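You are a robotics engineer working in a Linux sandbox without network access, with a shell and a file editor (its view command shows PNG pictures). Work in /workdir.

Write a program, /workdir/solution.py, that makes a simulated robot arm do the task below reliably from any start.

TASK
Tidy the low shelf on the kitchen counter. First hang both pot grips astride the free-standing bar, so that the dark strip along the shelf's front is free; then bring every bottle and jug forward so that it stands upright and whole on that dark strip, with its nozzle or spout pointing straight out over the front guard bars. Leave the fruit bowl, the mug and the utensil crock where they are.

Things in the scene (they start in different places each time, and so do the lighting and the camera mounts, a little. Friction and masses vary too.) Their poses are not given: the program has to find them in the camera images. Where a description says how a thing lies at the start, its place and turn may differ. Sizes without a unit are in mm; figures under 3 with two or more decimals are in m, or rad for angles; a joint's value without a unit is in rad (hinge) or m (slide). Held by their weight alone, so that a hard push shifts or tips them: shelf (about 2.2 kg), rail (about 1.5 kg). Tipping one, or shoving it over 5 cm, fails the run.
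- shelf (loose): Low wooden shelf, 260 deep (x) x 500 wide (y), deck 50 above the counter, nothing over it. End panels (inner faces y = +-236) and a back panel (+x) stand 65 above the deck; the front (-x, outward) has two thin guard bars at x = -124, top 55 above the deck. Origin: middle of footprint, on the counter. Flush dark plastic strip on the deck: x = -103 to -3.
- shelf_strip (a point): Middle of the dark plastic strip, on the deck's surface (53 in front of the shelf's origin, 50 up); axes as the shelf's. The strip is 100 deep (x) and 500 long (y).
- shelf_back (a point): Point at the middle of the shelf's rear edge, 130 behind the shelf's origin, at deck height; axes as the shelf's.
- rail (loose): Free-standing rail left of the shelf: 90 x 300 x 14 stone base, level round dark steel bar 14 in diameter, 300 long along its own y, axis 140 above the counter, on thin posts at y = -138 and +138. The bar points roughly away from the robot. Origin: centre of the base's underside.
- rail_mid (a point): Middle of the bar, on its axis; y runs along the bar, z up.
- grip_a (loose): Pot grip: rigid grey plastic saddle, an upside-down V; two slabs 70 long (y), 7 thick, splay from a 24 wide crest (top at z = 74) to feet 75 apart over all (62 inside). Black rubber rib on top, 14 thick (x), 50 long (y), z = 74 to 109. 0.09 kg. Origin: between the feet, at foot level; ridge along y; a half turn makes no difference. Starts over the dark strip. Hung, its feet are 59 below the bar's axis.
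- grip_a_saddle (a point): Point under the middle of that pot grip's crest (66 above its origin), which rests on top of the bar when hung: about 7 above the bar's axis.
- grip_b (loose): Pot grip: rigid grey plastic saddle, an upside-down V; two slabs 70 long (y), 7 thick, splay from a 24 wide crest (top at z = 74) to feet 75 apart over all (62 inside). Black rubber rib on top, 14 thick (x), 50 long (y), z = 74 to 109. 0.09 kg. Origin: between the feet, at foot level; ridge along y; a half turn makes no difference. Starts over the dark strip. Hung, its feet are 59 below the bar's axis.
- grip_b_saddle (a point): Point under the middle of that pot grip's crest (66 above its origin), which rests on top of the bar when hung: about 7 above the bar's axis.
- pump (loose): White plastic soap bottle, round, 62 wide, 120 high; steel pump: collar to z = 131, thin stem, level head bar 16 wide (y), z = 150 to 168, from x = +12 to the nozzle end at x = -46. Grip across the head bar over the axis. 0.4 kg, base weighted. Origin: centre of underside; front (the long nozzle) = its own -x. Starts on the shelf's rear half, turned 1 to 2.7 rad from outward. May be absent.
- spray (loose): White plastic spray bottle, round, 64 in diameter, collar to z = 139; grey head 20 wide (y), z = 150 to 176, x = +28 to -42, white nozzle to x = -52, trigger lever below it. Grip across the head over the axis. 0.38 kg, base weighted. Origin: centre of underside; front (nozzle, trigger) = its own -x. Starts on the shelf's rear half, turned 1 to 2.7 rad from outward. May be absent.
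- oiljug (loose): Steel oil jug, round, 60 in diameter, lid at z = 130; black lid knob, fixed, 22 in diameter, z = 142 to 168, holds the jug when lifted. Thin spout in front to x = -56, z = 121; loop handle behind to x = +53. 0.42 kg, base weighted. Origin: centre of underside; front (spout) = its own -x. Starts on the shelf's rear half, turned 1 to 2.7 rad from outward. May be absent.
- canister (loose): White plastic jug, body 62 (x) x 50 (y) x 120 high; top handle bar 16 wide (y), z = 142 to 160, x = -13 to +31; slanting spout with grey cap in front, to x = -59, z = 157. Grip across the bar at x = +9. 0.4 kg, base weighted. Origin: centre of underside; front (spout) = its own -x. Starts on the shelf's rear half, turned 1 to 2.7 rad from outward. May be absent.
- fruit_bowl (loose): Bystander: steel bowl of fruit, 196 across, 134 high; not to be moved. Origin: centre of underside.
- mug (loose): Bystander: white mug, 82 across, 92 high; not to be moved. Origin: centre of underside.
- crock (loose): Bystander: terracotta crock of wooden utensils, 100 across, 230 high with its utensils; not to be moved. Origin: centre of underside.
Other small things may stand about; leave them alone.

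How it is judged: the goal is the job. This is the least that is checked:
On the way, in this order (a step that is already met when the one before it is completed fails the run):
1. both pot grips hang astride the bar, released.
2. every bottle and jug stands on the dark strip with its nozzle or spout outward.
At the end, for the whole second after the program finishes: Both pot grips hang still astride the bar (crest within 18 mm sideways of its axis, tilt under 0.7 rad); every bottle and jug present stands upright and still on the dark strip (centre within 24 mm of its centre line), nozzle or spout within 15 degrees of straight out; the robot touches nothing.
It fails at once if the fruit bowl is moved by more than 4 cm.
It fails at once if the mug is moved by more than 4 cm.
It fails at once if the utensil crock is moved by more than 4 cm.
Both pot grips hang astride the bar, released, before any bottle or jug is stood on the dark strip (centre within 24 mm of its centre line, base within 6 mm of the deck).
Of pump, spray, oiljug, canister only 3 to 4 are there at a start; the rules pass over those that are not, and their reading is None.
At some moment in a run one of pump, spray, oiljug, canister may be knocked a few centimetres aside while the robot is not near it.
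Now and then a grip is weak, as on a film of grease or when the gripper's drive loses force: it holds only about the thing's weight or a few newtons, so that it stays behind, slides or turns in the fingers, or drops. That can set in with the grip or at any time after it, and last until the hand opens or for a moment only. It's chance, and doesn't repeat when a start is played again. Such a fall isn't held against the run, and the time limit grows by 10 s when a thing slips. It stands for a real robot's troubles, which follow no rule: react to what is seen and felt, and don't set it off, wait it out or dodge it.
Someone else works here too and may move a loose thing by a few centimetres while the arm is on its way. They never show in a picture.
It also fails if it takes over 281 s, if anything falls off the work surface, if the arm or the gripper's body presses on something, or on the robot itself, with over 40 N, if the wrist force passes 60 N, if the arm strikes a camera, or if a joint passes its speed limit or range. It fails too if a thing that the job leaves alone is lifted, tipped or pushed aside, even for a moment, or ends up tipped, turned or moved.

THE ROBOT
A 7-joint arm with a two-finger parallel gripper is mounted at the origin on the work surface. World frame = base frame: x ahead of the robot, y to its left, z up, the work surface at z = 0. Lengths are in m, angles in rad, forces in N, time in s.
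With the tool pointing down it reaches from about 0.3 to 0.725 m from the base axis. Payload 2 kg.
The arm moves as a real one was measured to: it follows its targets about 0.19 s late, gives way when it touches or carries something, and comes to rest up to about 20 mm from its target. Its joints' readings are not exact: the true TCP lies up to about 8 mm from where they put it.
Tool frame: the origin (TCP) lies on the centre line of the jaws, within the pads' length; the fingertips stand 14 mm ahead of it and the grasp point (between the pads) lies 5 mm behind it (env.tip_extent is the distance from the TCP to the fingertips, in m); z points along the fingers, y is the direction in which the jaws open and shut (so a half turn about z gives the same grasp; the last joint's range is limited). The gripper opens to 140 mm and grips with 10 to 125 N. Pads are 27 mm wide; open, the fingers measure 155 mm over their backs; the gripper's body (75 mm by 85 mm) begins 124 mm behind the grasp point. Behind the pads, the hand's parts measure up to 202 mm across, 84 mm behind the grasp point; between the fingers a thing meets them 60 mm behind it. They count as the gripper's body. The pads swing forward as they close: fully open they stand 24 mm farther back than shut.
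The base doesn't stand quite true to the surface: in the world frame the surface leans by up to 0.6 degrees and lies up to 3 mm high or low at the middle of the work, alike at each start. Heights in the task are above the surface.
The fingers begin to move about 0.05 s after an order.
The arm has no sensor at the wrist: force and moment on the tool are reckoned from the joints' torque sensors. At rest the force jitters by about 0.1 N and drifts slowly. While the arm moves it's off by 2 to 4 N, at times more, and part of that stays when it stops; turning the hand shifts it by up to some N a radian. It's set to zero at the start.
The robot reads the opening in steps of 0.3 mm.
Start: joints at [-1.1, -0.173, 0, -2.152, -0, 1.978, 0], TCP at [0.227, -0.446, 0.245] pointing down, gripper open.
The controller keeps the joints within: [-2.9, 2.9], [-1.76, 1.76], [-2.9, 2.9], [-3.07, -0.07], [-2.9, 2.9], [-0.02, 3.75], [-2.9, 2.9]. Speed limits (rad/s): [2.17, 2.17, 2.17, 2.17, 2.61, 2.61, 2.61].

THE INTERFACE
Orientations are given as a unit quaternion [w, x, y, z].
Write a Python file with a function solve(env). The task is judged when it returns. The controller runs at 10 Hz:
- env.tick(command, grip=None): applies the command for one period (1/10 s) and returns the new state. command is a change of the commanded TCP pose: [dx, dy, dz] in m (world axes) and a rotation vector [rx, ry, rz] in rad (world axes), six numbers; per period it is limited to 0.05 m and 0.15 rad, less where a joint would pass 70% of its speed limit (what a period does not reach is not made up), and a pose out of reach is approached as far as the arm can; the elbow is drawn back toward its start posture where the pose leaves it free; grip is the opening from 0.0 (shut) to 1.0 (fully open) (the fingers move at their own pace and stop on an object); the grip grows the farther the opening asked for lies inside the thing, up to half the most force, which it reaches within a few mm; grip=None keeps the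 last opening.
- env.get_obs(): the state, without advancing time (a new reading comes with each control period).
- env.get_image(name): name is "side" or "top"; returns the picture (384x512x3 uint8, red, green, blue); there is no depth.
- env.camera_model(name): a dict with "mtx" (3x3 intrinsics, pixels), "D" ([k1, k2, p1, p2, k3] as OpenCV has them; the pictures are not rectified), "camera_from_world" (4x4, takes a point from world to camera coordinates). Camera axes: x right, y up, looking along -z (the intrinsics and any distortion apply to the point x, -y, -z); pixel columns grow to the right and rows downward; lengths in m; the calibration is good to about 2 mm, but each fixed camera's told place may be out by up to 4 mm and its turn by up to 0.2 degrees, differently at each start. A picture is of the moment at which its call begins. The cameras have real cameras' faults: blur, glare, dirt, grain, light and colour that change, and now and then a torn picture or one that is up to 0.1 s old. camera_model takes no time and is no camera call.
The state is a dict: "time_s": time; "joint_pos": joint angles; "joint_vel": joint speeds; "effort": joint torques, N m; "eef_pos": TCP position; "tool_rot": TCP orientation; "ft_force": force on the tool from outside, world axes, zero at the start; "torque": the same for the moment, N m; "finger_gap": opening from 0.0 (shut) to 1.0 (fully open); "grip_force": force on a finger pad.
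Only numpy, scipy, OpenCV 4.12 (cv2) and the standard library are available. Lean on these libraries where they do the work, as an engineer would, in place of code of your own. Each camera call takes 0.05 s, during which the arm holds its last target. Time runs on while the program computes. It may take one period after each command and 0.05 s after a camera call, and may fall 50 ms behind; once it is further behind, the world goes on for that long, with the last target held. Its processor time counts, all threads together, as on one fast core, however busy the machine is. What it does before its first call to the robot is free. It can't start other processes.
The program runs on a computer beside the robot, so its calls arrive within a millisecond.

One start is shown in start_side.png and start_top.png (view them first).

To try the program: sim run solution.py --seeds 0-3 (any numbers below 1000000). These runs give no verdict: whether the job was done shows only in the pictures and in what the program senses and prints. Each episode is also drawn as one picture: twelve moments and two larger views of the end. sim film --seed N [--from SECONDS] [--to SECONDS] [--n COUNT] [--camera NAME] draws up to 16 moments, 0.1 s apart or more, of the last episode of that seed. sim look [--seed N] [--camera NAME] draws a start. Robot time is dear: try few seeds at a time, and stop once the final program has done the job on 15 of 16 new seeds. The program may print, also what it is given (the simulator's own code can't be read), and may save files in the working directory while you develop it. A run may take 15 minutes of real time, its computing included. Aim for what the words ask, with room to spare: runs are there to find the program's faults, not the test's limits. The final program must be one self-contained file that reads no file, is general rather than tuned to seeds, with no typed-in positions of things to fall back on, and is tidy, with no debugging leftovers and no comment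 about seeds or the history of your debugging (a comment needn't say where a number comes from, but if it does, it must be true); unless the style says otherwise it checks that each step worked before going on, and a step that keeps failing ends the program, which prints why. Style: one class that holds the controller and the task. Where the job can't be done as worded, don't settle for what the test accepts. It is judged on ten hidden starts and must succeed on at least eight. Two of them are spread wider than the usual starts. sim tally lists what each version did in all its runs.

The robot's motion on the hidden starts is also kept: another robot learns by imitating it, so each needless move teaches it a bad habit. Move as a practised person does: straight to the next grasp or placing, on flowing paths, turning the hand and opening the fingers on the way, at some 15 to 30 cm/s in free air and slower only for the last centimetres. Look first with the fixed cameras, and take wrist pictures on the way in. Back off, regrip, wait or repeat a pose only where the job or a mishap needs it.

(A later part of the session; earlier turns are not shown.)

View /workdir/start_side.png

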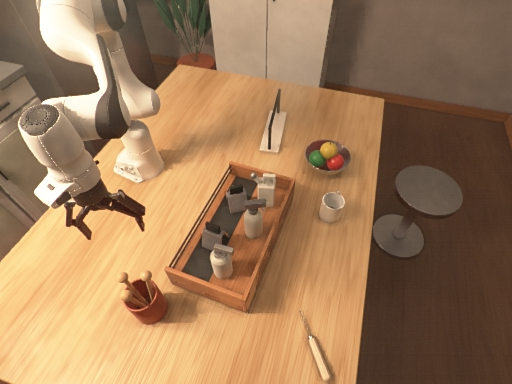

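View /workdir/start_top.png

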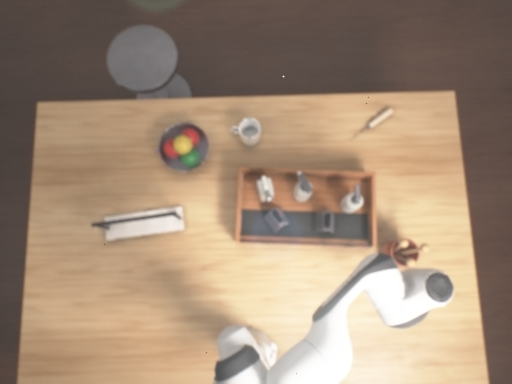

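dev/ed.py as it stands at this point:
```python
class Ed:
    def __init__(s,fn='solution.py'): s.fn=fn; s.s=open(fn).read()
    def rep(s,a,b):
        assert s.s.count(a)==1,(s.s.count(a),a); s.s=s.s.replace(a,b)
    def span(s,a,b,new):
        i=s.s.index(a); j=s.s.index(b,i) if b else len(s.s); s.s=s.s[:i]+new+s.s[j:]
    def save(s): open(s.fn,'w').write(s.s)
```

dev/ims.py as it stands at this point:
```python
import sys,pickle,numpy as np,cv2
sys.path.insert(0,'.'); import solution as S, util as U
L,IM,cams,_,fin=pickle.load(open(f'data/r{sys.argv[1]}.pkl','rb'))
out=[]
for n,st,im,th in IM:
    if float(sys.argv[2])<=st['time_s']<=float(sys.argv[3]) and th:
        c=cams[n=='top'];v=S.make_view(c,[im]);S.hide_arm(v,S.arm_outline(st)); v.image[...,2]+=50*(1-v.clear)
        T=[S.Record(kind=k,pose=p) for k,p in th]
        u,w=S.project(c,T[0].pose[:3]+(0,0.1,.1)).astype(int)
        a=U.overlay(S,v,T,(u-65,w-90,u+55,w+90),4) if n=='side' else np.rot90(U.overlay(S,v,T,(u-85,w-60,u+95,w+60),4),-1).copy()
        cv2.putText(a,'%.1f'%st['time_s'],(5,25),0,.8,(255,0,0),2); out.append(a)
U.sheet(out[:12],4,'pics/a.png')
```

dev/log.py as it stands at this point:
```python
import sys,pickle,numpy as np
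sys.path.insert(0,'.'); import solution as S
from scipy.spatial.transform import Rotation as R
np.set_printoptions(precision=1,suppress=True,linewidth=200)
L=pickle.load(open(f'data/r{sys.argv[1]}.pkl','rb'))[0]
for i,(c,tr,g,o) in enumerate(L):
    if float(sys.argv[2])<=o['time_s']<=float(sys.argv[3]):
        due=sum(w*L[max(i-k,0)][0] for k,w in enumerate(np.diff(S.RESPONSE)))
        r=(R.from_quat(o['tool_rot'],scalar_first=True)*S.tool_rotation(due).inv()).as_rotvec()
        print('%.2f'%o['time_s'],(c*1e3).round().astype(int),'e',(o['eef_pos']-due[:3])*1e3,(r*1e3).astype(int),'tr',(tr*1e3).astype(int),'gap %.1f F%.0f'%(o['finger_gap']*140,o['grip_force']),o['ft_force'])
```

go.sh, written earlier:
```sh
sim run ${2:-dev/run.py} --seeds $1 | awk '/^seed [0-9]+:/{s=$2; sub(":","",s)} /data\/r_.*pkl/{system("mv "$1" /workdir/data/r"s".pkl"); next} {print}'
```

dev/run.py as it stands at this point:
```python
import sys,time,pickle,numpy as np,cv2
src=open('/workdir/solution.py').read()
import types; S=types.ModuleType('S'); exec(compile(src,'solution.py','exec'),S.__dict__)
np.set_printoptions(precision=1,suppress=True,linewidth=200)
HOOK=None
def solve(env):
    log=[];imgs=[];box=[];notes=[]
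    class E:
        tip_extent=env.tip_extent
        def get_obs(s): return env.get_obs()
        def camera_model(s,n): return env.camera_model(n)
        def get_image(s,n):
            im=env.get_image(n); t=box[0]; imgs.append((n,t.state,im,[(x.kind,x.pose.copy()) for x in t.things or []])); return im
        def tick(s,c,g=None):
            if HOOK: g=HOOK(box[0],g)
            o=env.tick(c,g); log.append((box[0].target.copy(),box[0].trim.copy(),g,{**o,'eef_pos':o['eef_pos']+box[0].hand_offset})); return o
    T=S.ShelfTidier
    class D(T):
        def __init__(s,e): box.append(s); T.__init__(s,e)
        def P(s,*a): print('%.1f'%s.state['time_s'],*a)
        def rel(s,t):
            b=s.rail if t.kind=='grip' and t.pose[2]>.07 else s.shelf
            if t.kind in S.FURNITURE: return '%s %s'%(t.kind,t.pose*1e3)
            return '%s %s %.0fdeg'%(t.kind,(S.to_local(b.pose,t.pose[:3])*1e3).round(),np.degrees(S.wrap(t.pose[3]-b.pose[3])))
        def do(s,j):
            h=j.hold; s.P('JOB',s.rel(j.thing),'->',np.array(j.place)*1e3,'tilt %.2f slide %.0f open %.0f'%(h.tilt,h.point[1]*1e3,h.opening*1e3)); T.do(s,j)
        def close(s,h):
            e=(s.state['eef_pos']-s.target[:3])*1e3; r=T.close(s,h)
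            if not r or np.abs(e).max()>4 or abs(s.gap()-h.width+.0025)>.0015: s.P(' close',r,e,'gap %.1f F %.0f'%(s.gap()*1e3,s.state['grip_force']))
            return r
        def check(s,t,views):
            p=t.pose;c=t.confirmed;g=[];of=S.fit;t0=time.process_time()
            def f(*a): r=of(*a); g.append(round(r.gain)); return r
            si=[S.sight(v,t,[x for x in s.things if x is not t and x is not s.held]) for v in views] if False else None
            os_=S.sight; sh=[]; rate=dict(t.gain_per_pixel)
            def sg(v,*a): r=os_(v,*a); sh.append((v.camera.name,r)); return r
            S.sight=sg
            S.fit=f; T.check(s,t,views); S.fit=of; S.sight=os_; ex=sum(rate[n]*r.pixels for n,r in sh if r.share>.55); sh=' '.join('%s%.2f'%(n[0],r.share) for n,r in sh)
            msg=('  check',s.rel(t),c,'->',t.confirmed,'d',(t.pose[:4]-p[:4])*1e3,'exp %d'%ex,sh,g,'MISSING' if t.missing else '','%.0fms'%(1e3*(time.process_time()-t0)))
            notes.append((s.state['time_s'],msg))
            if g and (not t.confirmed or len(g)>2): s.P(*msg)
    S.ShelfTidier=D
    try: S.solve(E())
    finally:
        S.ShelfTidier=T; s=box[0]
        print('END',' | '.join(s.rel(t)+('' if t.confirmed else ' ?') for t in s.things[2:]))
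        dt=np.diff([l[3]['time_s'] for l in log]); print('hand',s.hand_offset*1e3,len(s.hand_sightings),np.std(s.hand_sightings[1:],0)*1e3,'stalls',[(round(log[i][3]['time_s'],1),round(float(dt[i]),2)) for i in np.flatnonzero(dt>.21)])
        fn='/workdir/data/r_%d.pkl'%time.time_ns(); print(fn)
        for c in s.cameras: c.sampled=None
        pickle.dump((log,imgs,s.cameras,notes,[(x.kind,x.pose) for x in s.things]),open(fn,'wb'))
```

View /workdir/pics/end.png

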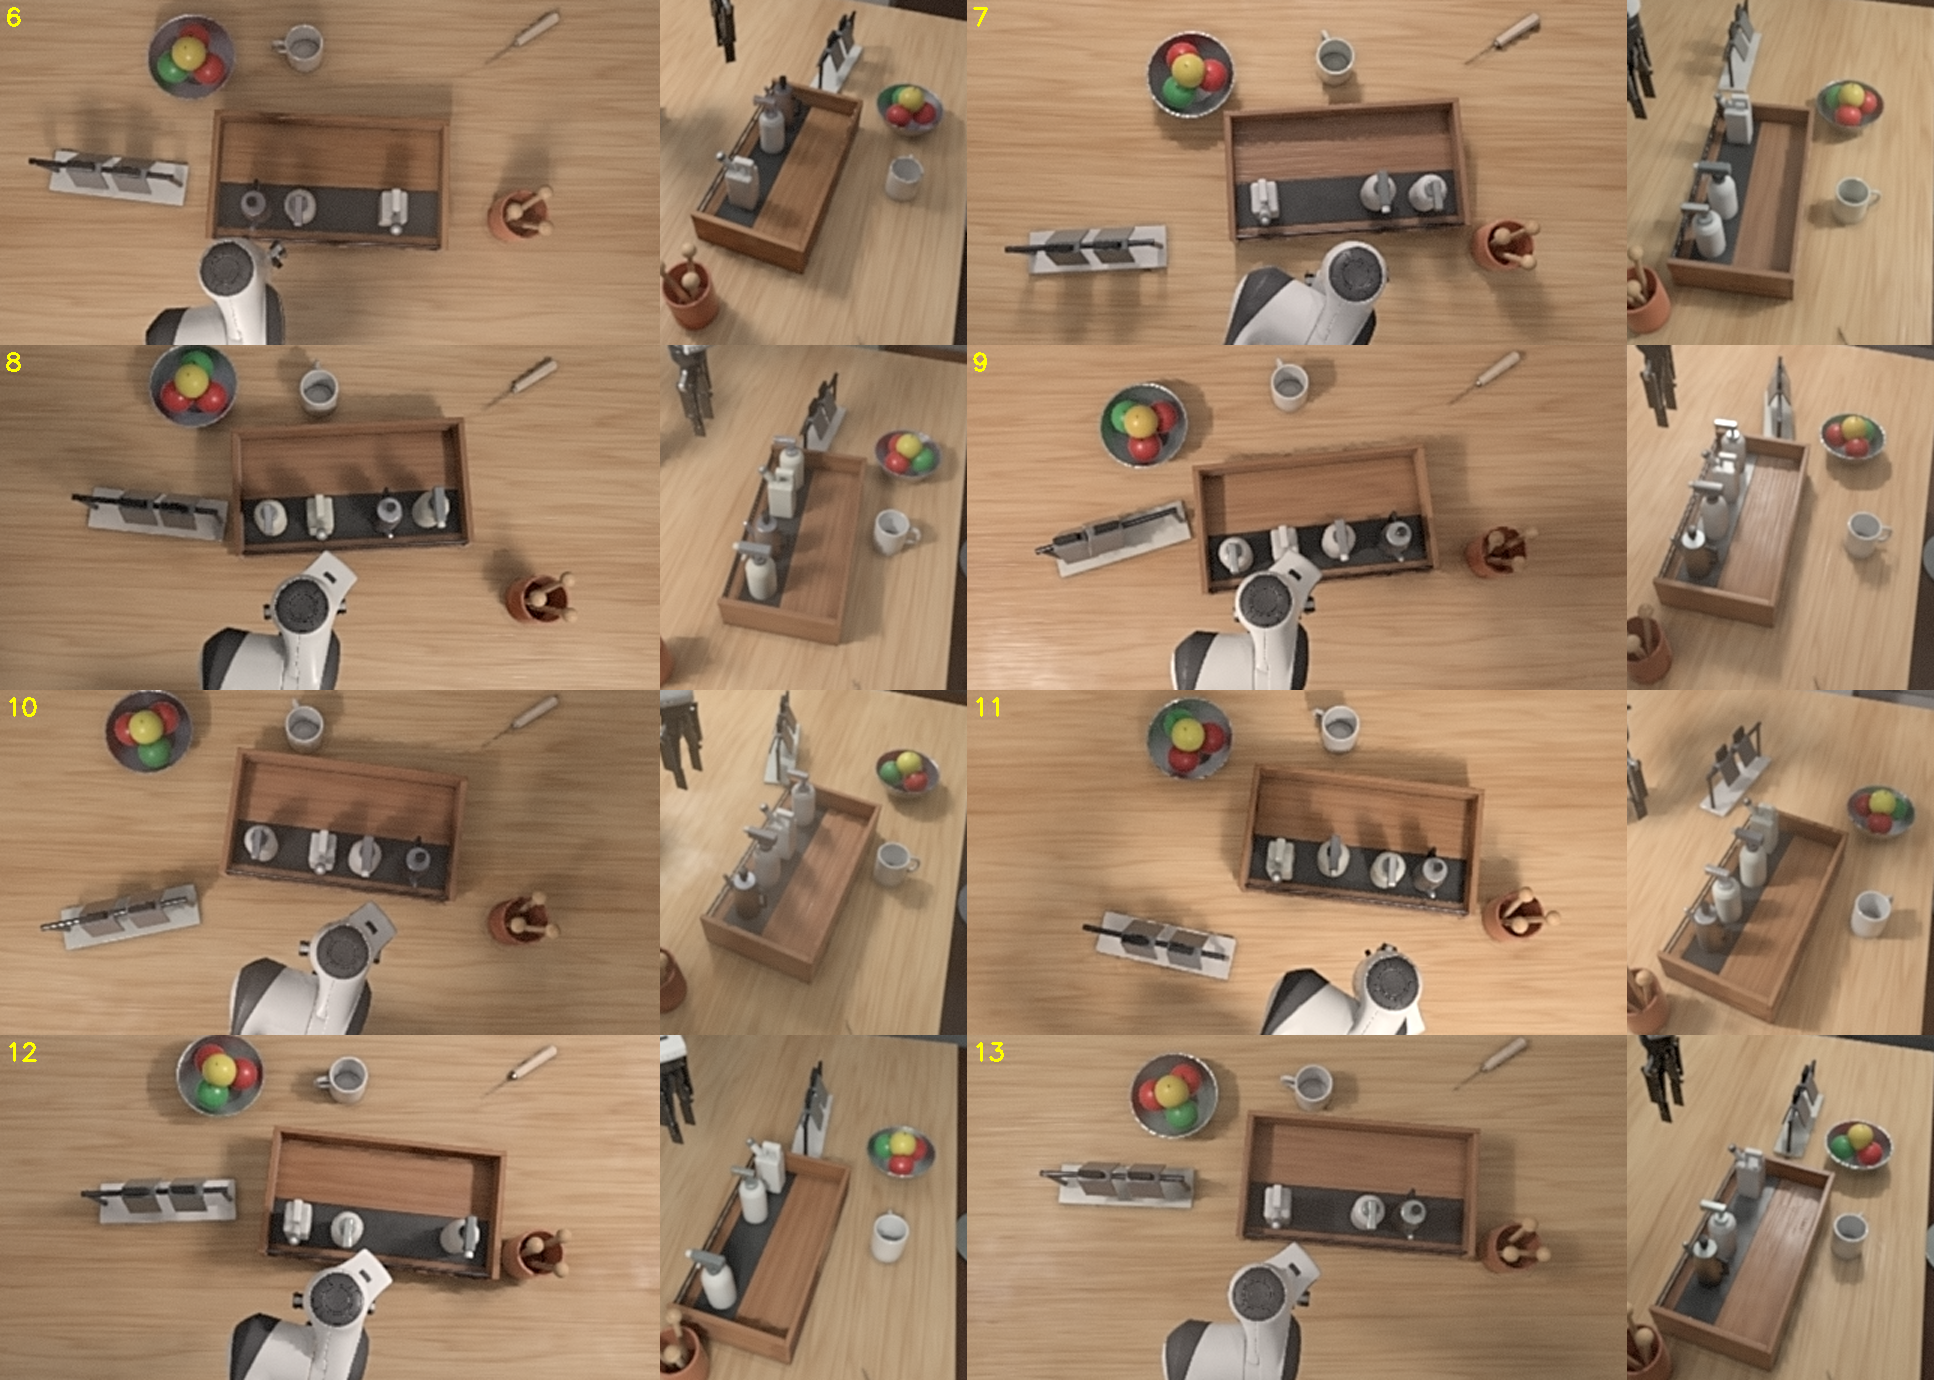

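```bash
cd /workdir; rm -f data/r_*; PYTHONPATH=dev python3 - <<'E'
from ed import Ed
e=Ed('dev/run.py')
e.rep("        pickle.dump((log,imgs,","        imgs=[(n,st,cv2.imencode('.jpg',im,[cv2.IMWRITE_JPEG_QUALITY,96,cv2.IMWRITE_JPEG_SAMPLING_FACTOR,cv2.IMWRITE_JPEG_SAMPLING_FACTOR_444])[1],th) for n,st,im,th in imgs]\n        pickle.dump((log,imgs,")
e.save()
e=Ed('dev/ims.py'); e.rep("[im])","[cv2.imdecode(im,1) if im.ndim<3 else im])"); e.save()
E
sim film --seed 8 --from 33.6 --to 39 --n 16; bash dev/go.sh 9 | grep -v drawn | head -24; python3 dev/ims.py 9 10.2 14
```

View /workdir/pics/a.png

```text
picture: /workdir/pics/part_0_8.png
seed 9: ran (52.51 s, 5.41 s of it while the program computed)
  peaks (forces smoothed over 0.04 s; joint_speed as a share of its limit): {'wrist_N': 10.9, 'joint_speed': 0.46}; upsets: ['rail was moved 22 mm at 11.3 s', 'canister knocked at 40.5 s']
  printed:
    0.0 JOB grip [-45. -93.  50.] 9deg -> [ 0. 35. 87.] tilt 0.00 slide 0 open 54
    11.8 JOB grip [-51. 130.  50.] 141deg -> [  0.  -69.1  87. ] tilt 0.00 slide 10 open 40
    12.8   check grip [-12.  36.  81.] 3deg False -> True d [-10.2   2.8   0.   44.3] exp 185 t0.00 s0.80 [-19, -186, 19, -65, -71, -184, -46, 64, 56, 87, 86]  90ms
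    13.1   check rail [463.2 416.8   0.  287.5] True -> False d [-27.3  53.8   0.   10.1] exp 668 t0.49 s0.96 [-22, 112, 261, -12, 161]  63ms
    16.2   check rail [463.6 417.    0.  283. ] False -> True d [ 0.4  0.2  0.  -4.5] exp 857 s1.00 [213, 107, 213]  36ms
    16.4   check rail [463.6 417.    0.  283. ] True -> True d [0. 0. 0. 0.] exp 838 s1.00 [206, 111, 217]  36ms
    16.7   check rail [463.6 417.    0.  283. ] True -> True d [0. 0. 0. 0.] exp 699 s0.97 [201, 68, 215]  40ms
    16.9   check rail [463.6 417.    0.  283. ] True -> True d [0. 0. 0. 0.] exp 658 s0.96 [207]  16ms
    17.2   check rail [463.6 417.    0.  283. ] True -> True d [0. 0. 0. 0.] exp 769 s0.97 [257, 73, 254]  40ms
    18.2 JOB canister [44. 61. 50.] -36deg -> [-53.  61.  50.] tilt 0.00 slide 0 open 56
    19.0   check grip [ -0. -37.  81.] -180deg False -> False d [-10.3  23.9   0.    2.6] exp 87 t0.00 s0.99 [5, -109, -9, -98, -8, 100, -18, -77, 104, 30, 117]  96ms
    19.3   check rail [463.6 417.    0.  283. ] True -> False d [0. 0. 0. 0.] exp 647 t0.21 s0.98 [119, 91, 111]  48ms
    21.0   check grip [ -3. -10.  81.] 176deg False -> False d [ -9.8  25.    0.  -69.4] exp 160 s0.00 t1.00 [29, 81, 8, 34, 29, 80, 76, 27, 80, 28, 81]  111ms
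    23.8 JOB pump [ 57. 177.  50.] 58deg -> [-53. 170.  50.] tilt 0.00 slide 0 open 56
    24.2   check grip [  1. -39.  81.] 1deg True -> False d [ 33.1 -68.8   0.  -34.3] exp 213 t1.00 s0.99 [-198, 8, 89, -40, -208, 8, 11, 86, 80, -147, 104]  184ms
    24.6   check rail [463.6 417.    0.  283. ] False -> False d [0. 0. 0. 0.] exp 821 t1.00 s1.00 [41, 129, 181]  74ms
    28.6 JOB spray [ 56. -54.  50.] -60deg -> [-53.  -53.8  50. ] tilt 0.00 slide 0 open 60
    29.1   check grip [  1. -39.  81.] 0deg False -> True d [ 0.2 -0.2  0.  -3.1] exp 354 t1.00 s1.00 [90, 14, -46, 80, 90, 14, 1, -34, 90]  136ms
    29.4   check rail [463.6 417.    0.  283. ] False -> False d [0. 0. 0. 0.] exp 910 t1.00 s1.00 [44]  44ms
    33.8 JOB oiljug [  66. -169.   50.] 129deg -> [ -53.  -168.6   50. ] tilt 0.00 slide 0 open 62
    34.2   check canister [ 28. 109.  50.] 7deg True -> False d [78.4 47.9  0.  42.7] exp 107 t0.00 s0.55 [57, 70, 59, 49, 58, 62]  70ms
```

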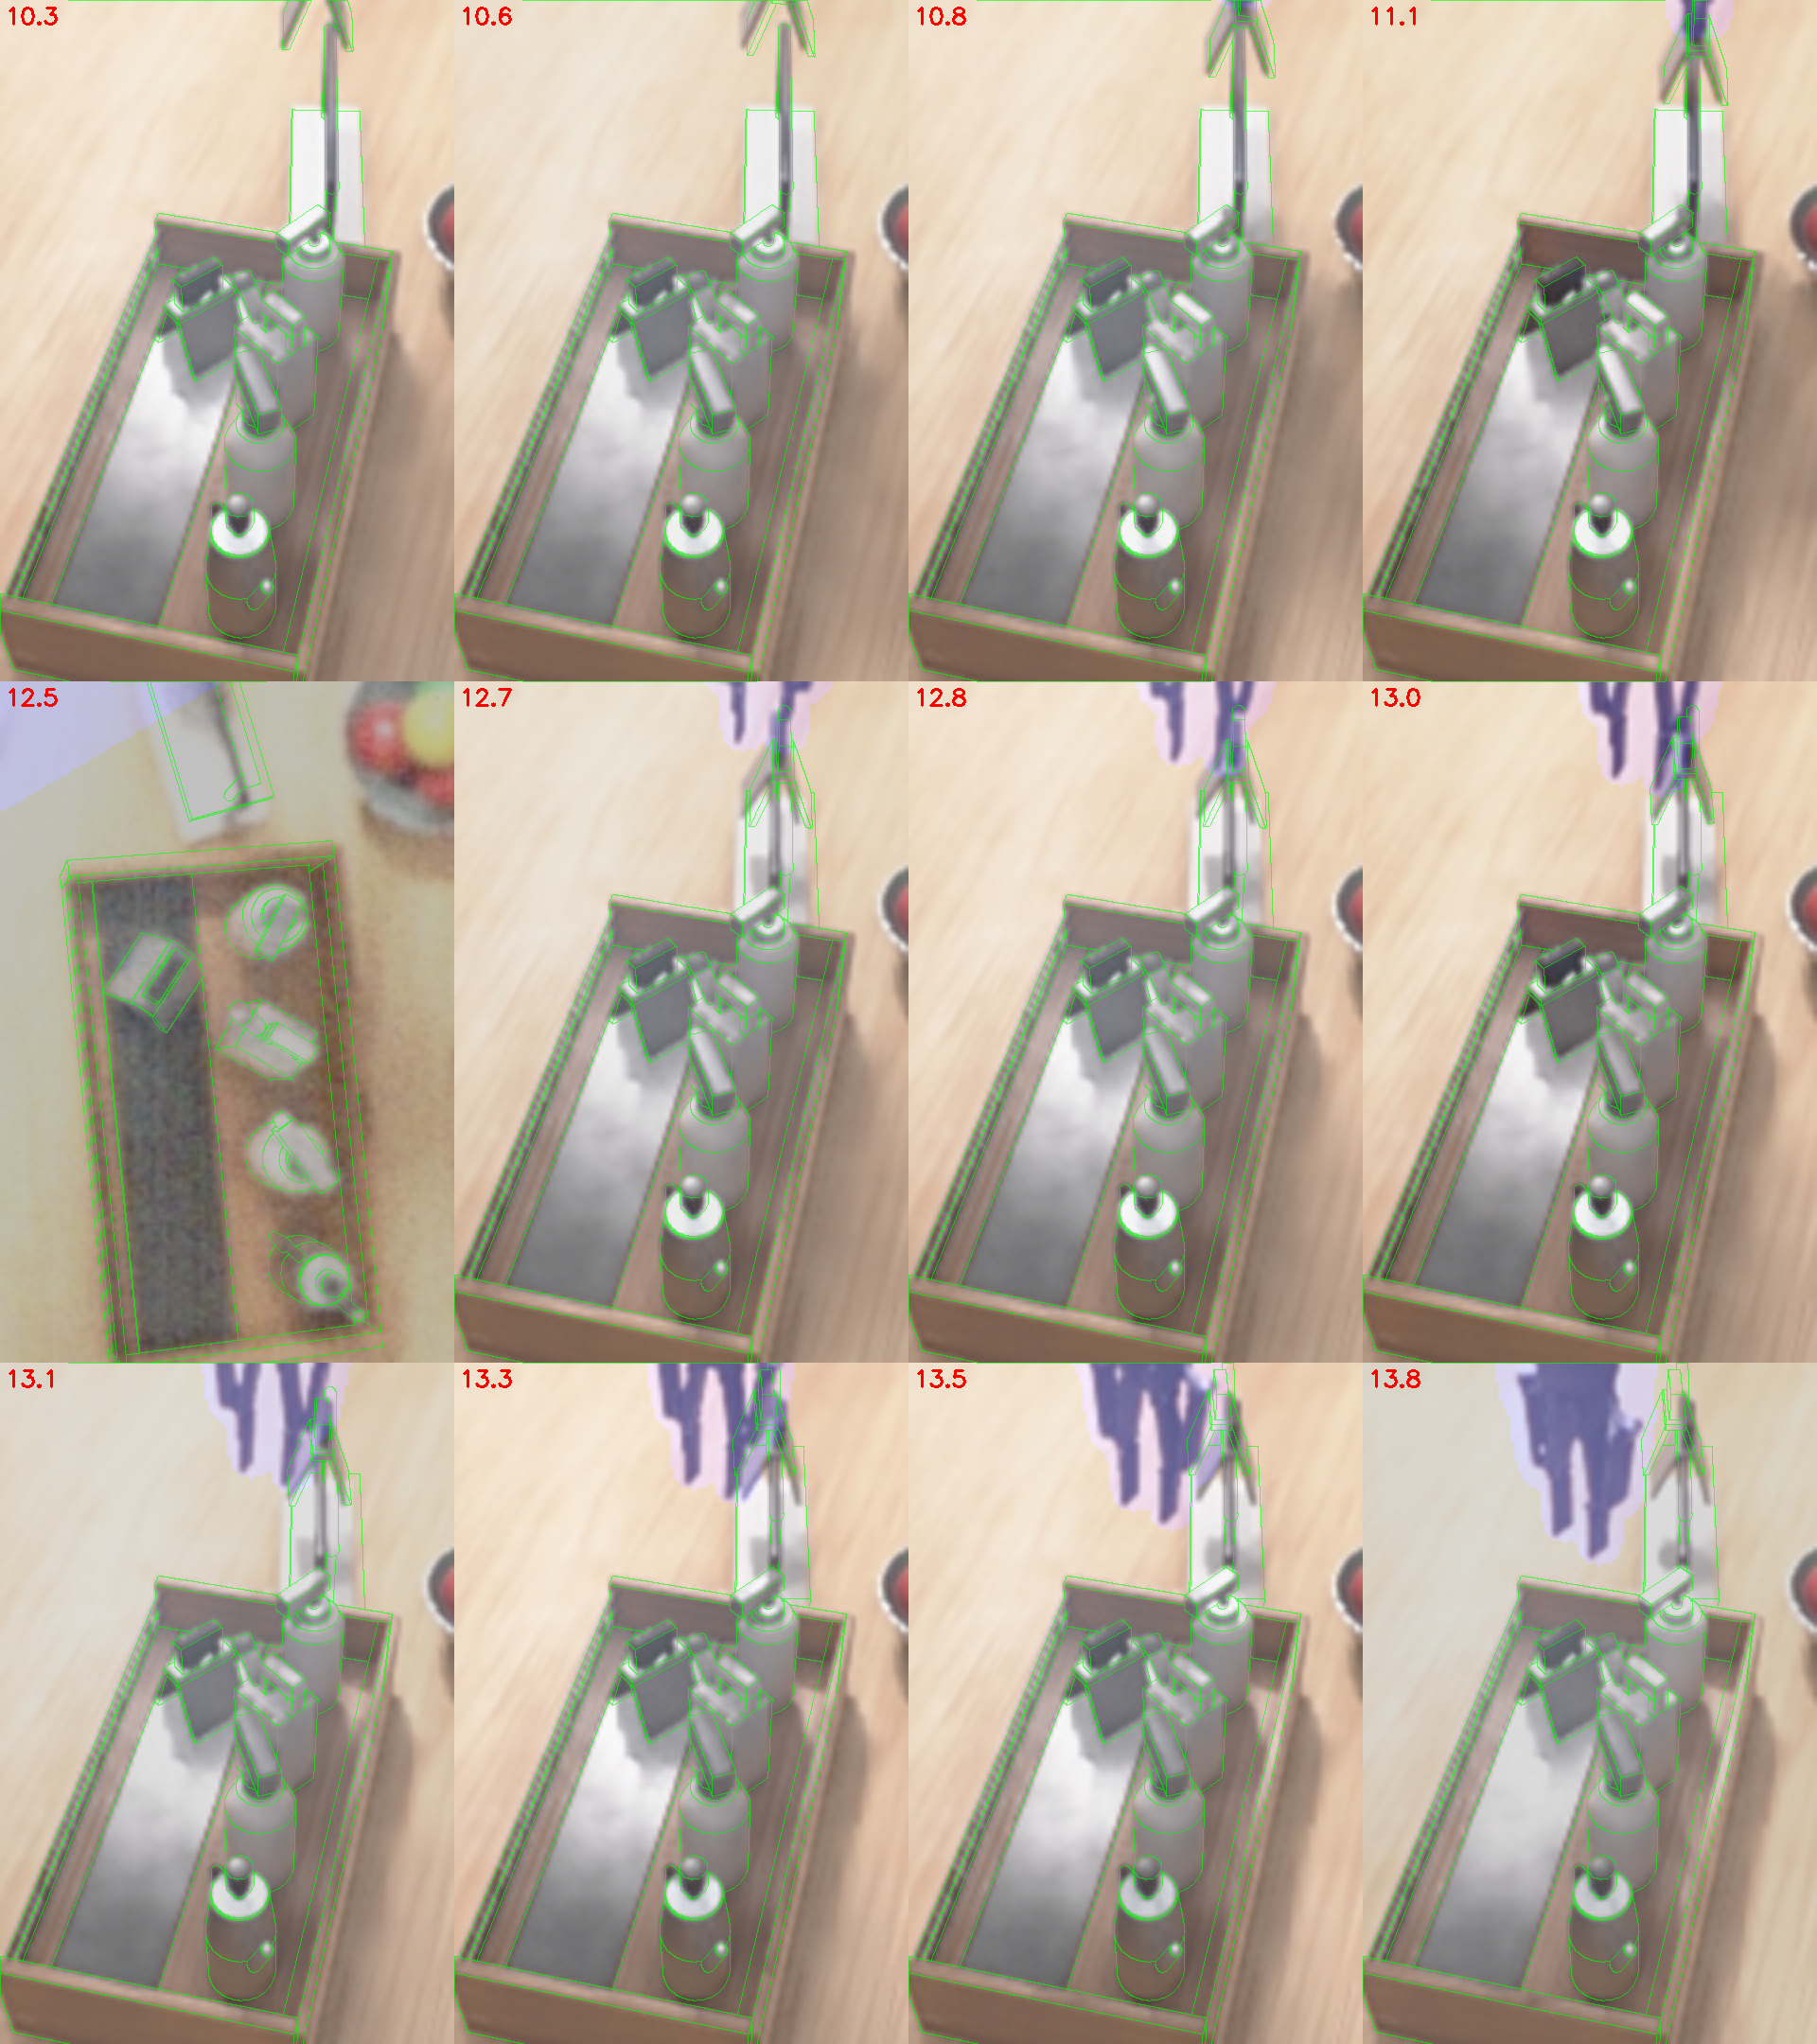

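View /workdir/pics/part_0_8.png

```bash
cd /workdir; python3 dev/log.py 9 10.2 12; python3 dev/log.py 13 9.2 11.8; python3 - <<'E'
import pickle,numpy as np
np.set_printoptions(precision=1,suppress=True)
for s in(9,13):
    for t,m in pickle.load(open(f'/workdir/data/r{s}.pkl','rb'))[3]:
        if 8<t<12: print(s,round(t,2),*m)
E
```

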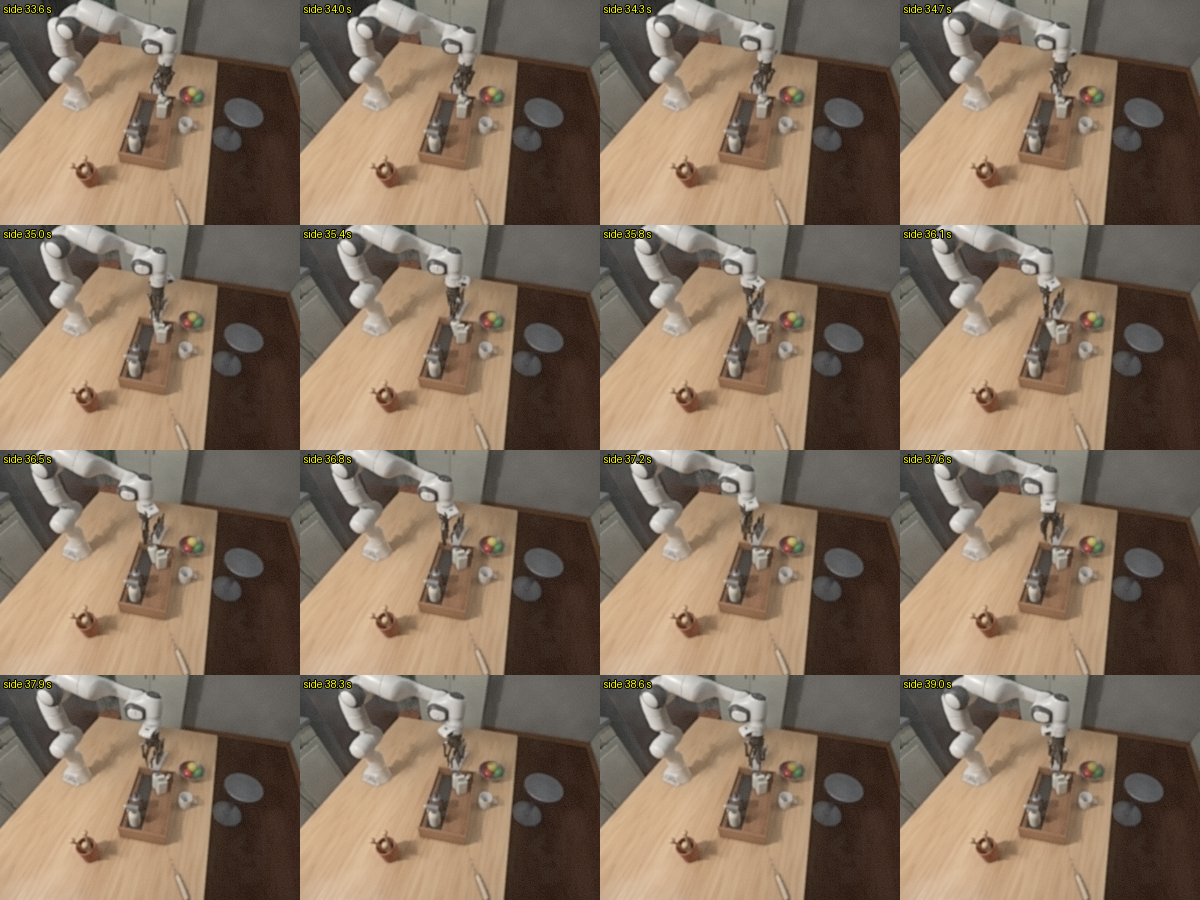

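```text
10.21 [  480   366   339 -1295     0] e [-3.2 10.9 -0.5] [ -5 -11   5] tr [  4   0   5   1  -1 -17] gap 13.2 F17 [-1.4 -0.6 -2. ]
10.31 [  481   385   323 -1294     0] e [-3.5  3.9  0. ] [ -2 -10   3] tr [  6   0   2   3  -8 -17] gap 13.2 F17 [-1.  -1.8 -1.4]
10.46 [  481   394   303 -1294     0] e [-4.4  5.  -6.6] [-6  0  2] tr [  6   0   0   2 -11 -17] gap 13.2 F17 [-0.1  1.  -2.6]
10.56 [  481   397   284 -1293     0] e [-3.8  0.1 -6.5] [-5  4  2] tr [  6   1   1   4 -16 -17] gap 13.2 F17 [-1.4 -1.5 -1. ]
10.71 [  481   397   264 -1293     0] e [ -0.3   3.5 -12.7] [1 8 2] tr [  6   0   4   8 -18 -18] gap 13.2 F17 [-0.5 -1.8 -2.6]
10.81 [  481   397   245 -1293     0] e [ 1.4  2.5 -7.8] [ 4 10  2] tr [  5  -2   4   3 -21 -19] gap 13.2 F17 [-0.5  0.6 -1.7]
10.96 [  481   397   225 -1293     0] e [  3.1  -0.5 -10.2] [ 2  7 -1] tr [  5  -3   4   2 -21 -19] gap 13.2 F17 [-0.8 -0.7 -1.8]
11.06 [  481   397   208 -1293     0] e [ 3.1 -2.3 -4.2] [ 1  6 -3] tr [  5  -2   3   3 -20 -18] gap 13.2 F17 [-0.6 -1.4 -1.8]
11.21 [  481   397   196 -1293     0] e [ 2.  -3.8 -8.1] [ 0  5 -3] tr [  4  -2   2   4 -19 -17] gap 13.2 F17 [ 0.  -1.6 -2. ]
11.31 [  481   397   190 -1293     0] e [ 0.7 -4.  -4.6] [ 0  7 -2] tr [  5  -1   2   4 -19 -16] gap 13.2 F17 [-0.5 -0.9 -2.5]
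11.41 [  481   397   187 -1293     0] e [ 0.3 -3.8 -2.7] [ 0  7 -1] tr [  5   0   3   5 -20 -16] gap 13.2 F17 [-0.2 -1.  -2.3]
11.51 [  481   397   185 -1293     0] e [-0.8 -4.3 -1.9] [-4  9  0] tr [  5   0   3   5 -21 -17] gap 13.2 F17 [-1.6 -1.5 -2.7]
11.61 [  481   397   184 -1293     0] e [-1.4 -4.7 -0.5] [-7  8  0] tr [  6   0   3   7 -22 -17] gap 13.2 F17 [-2.3 -2.4  0.3]
11.71 [  481   397   187 -1293     0] e [-0.6 -4.1  1.1] [-8  5  0] tr [  6   0   2   8 -21 -17] gap 23.3 F0 [-1.1 -1.8 -2.4]
11.81 [  481   397   187 -1293     0] e [ 2.2 -3.2  1.3] [-5 -2  0] tr [  6   0   0   9 -19 -17] gap 48.0 F0 [-1.4 -0.3 -1.9]
11.91 [  481   397   190 -1293     0] e [ 3.7 -3.6 -0.1] [-6 -5 -2] tr [  3   0   3   6  -8 -15] gap 44.1 F0 [-1.3 -3.1 -1.7]
9.24 [  554   235   314 -1661     0] e [-2.6  5.3 -1.2] [-5  0  5] tr [  1  -3   6  -6   3 -17] gap 11.3 F61 [ 3.1  1.1 -1.5]
9.39 [  558   263   314 -1654     0] e [-1.4  9.2  0.5] [-3 -4  5] tr [  2  -2   6  -4   3 -17] gap 11.3 F61 [ 2.1  2.7 -1.1]
9.49 [  563   290   314 -1647     0] e [-3.1  2.2  1. ] [-3 -4  3] tr [  2  -1   6  -5   4 -17] gap 11.3 F61 [ 0.6  1.9 -0.1]
9.64 [  567   318   314 -1640     0] e [-2.7  9.6  1.4] [-4 -5  6] tr [  2  -1   5  -4   4 -17] gap 11.3 F61 [2.8 2.7 0.3]
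9.74 [  572   345   311 -1633     0] e [-4.4  3.3  0.8] [-5 -4  6] tr [  3  -1   5  -3   4 -18] gap 11.3 F61 [ 2.2  1.2 -1.5]
9.89 [  576   370   301 -1626     0] e [-3.2 10.7  0.5] [-3 -3  9] tr [  5  -1   4   1  -3 -19] gap 11.3 F61 [3.6 2.4 1.5]
9.99 [  579   388   284 -1622     0] e [-3.   4.9  0.5] [ 0 -5  7] tr [  8   0   3   5 -10 -20] gap 11.3 F61 [2.4 2.4 1.3]
10.14 [  580   397   265 -1619     0] e [-1.5  7.9 -6.4] [1 0 5] tr [  7   0   2   4 -12 -20] gap 11.3 F61 [3.2 2.6 0.4]
10.24 [  581   400   245 -1619     0] e [-3.3  1.6 -7. ] [0 8 2] tr [  6   0   2   3 -14 -20] gap 11.3 F61 [2.  2.8 1.7]
10.44 [  578   397   274 -1619     0] e [  0.3   3.5 -20.7] [ 0 14  1] tr [  5  -1   5  12 -14 -10] gap 11.3 F61 [ 3.3  5.  -1.7]
10.59 [  572   388   266 -1619     0] e [  4.9  -0.  -10.2] [ 2  4 -3] tr [  3  -1   8  21 -12   0] gap 11.3 F61 [ 3.6  1.3 -1.1]
10.74 [  565   379   252 -1619     0] e [ 9.2 -0.5 -0.2] [ 10 -11 -12] tr [ 0 -1 12 23 -5  9] gap 11.3 F61 [ 3.5  4.4 -0.7]
10.84 [  563   375   236 -1619     0] e [8.2 1.9 5.3] [10 -7 -9] tr [-3 -3  8 19  1 13] gap 11.3 F61 [3.9 4.1 1.8]
10.99 [  563   375   220 -1619     0] e [2.8 0.6 1.8] [ 2  4 -2] tr [-3 -3  5 18  0  7] gap 11.3 F61 [0.4 2.3 0.9]
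11.09 [  563   375   206 -1619     0] e [2.2 0.8 1.3] [-1  7 -3] tr [-1 -4  2 20 -7  0] gap 11.3 F61 [2.5 3.4 0.7]
11.24 [  563   375   196 -1619     0] e [  2.4  -2.  -10.8] [-2  7 -7] tr [  0  -3   3  19 -10  -4] gap 11.3 F61 [ 1.5  3.1 -0.9]
11.34 [  563   375   190 -1619     0] e [  2.2  -4.7 -10.1] [-3  8 -9] tr [  0  -2   6  17 -11  -4] gap 11.3 F61 [ 2.6  1.8 -1.2]
11.44 [  563   375   187 -1619     0] e [ 2.7 -6.1 -7.1] [ -5   5 -11] tr [  0   0   8  17 -12  -3] gap 11.3 F61 [ 2.6  2.7 -0.5]
11.54 [  563   375   185 -1619     0] e [ 3.4 -5.6 -2.9] [ -5   1 -11] tr [  0   0   7  16 -11  -3] gap 11.3 F61 [ 2.2  2.1 -0.5]
11.64 [  563   375   184 -1619     0] e [ 3.5 -4.1  0.3] [ -6  -1 -10] tr [  0   0   6  17 -10  -2] gap 11.3 F61 [ 2.7  2.2 -0.1]
11.74 [  563   375   188 -1619     0] e [ 3.3 -2.8  1.6] [ -5  -2 -10] tr [ 0  0  3 17 -7 -2] gap 21.4 F0 [1.8 1.8 0.2]
9 9.56   check rail [490.5 363.1   0.  277.5] True -> True d [0. 0. 0. 0.] exp 802 s1.00 [814]  12ms
9 9.81   check rail [490.5 363.1   0.  277.5] True -> True d [0. 0. 0. 0.] exp 825 s1.00 [883]  8ms
9 10.06   check rail [490.5 363.1   0.  277.5] True -> True d [0. 0. 0. 0.] exp 777 s1.00 [795]  14ms
9 10.31   check rail [490.5 363.1   0.  277.5] True -> True d [0. 0. 0. 0.] exp 827 s1.00 [895]  12ms
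9 10.56   check rail [490.5 363.1   0.  277.5] True -> True d [0. 0. 0. 0.] exp 827 s1.00 [825]  16ms
9 10.81   check rail [490.5 363.1   0.  277.5] True -> True d [0. 0. 0. 0.] exp 820 s1.00 [862]  7ms
9 11.06   check rail [490.5 363.1   0.  277.5] True -> True d [0. 0. 0. 0.] exp 789 s1.00 [761]  12ms
13 8.99   check rail [578.9 365.1   0.  -48. ] True -> True d [0. 0. 0. 0.] exp 1403 s1.00 [1431]  8ms
13 9.24   check rail [578.9 365.1   0.  -48. ] True -> True d [0. 0. 0. 0.] exp 1379 s1.00 [1444]  4ms
13 9.49   check rail [578.9 365.1   0.  -48. ] True -> True d [0. 0. 0. 0.] exp 1362 s1.00 [1357]  8ms
13 9.74   check rail [578.9 365.1   0.  -48. ] True -> True d [0. 0. 0. 0.] exp 1360 s1.00 [1268]  8ms
13 9.99   check rail [578.9 365.1   0.  -48. ] True -> True d [0. 0. 0. 0.] exp 1330 s1.00 [1000]  8ms
13 10.24   check rail [561.1 340.2   0.  -48.5] True -> False d [-17.7 -24.9   0.   -0.5] exp 1330 s1.00 [-50, 300, 1038, -10, 1005]  60ms
13 10.59   check rail [561.1 340.1   0.  -48.5] False -> True d [-0.  -0.1  0.  -0. ] exp 1400 s1.00 [1009]  8ms
13 10.84   check rail [561.1 340.1   0.  -48.5] True -> True d [0. 0. 0. 0.] exp 1406 s1.00 [1037]  8ms
13 11.09   check rail [561.1 340.1   0.  -48.5] True -> True d [0. 0. 0. 0.] exp 1333 s1.00 [895]  8ms
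```

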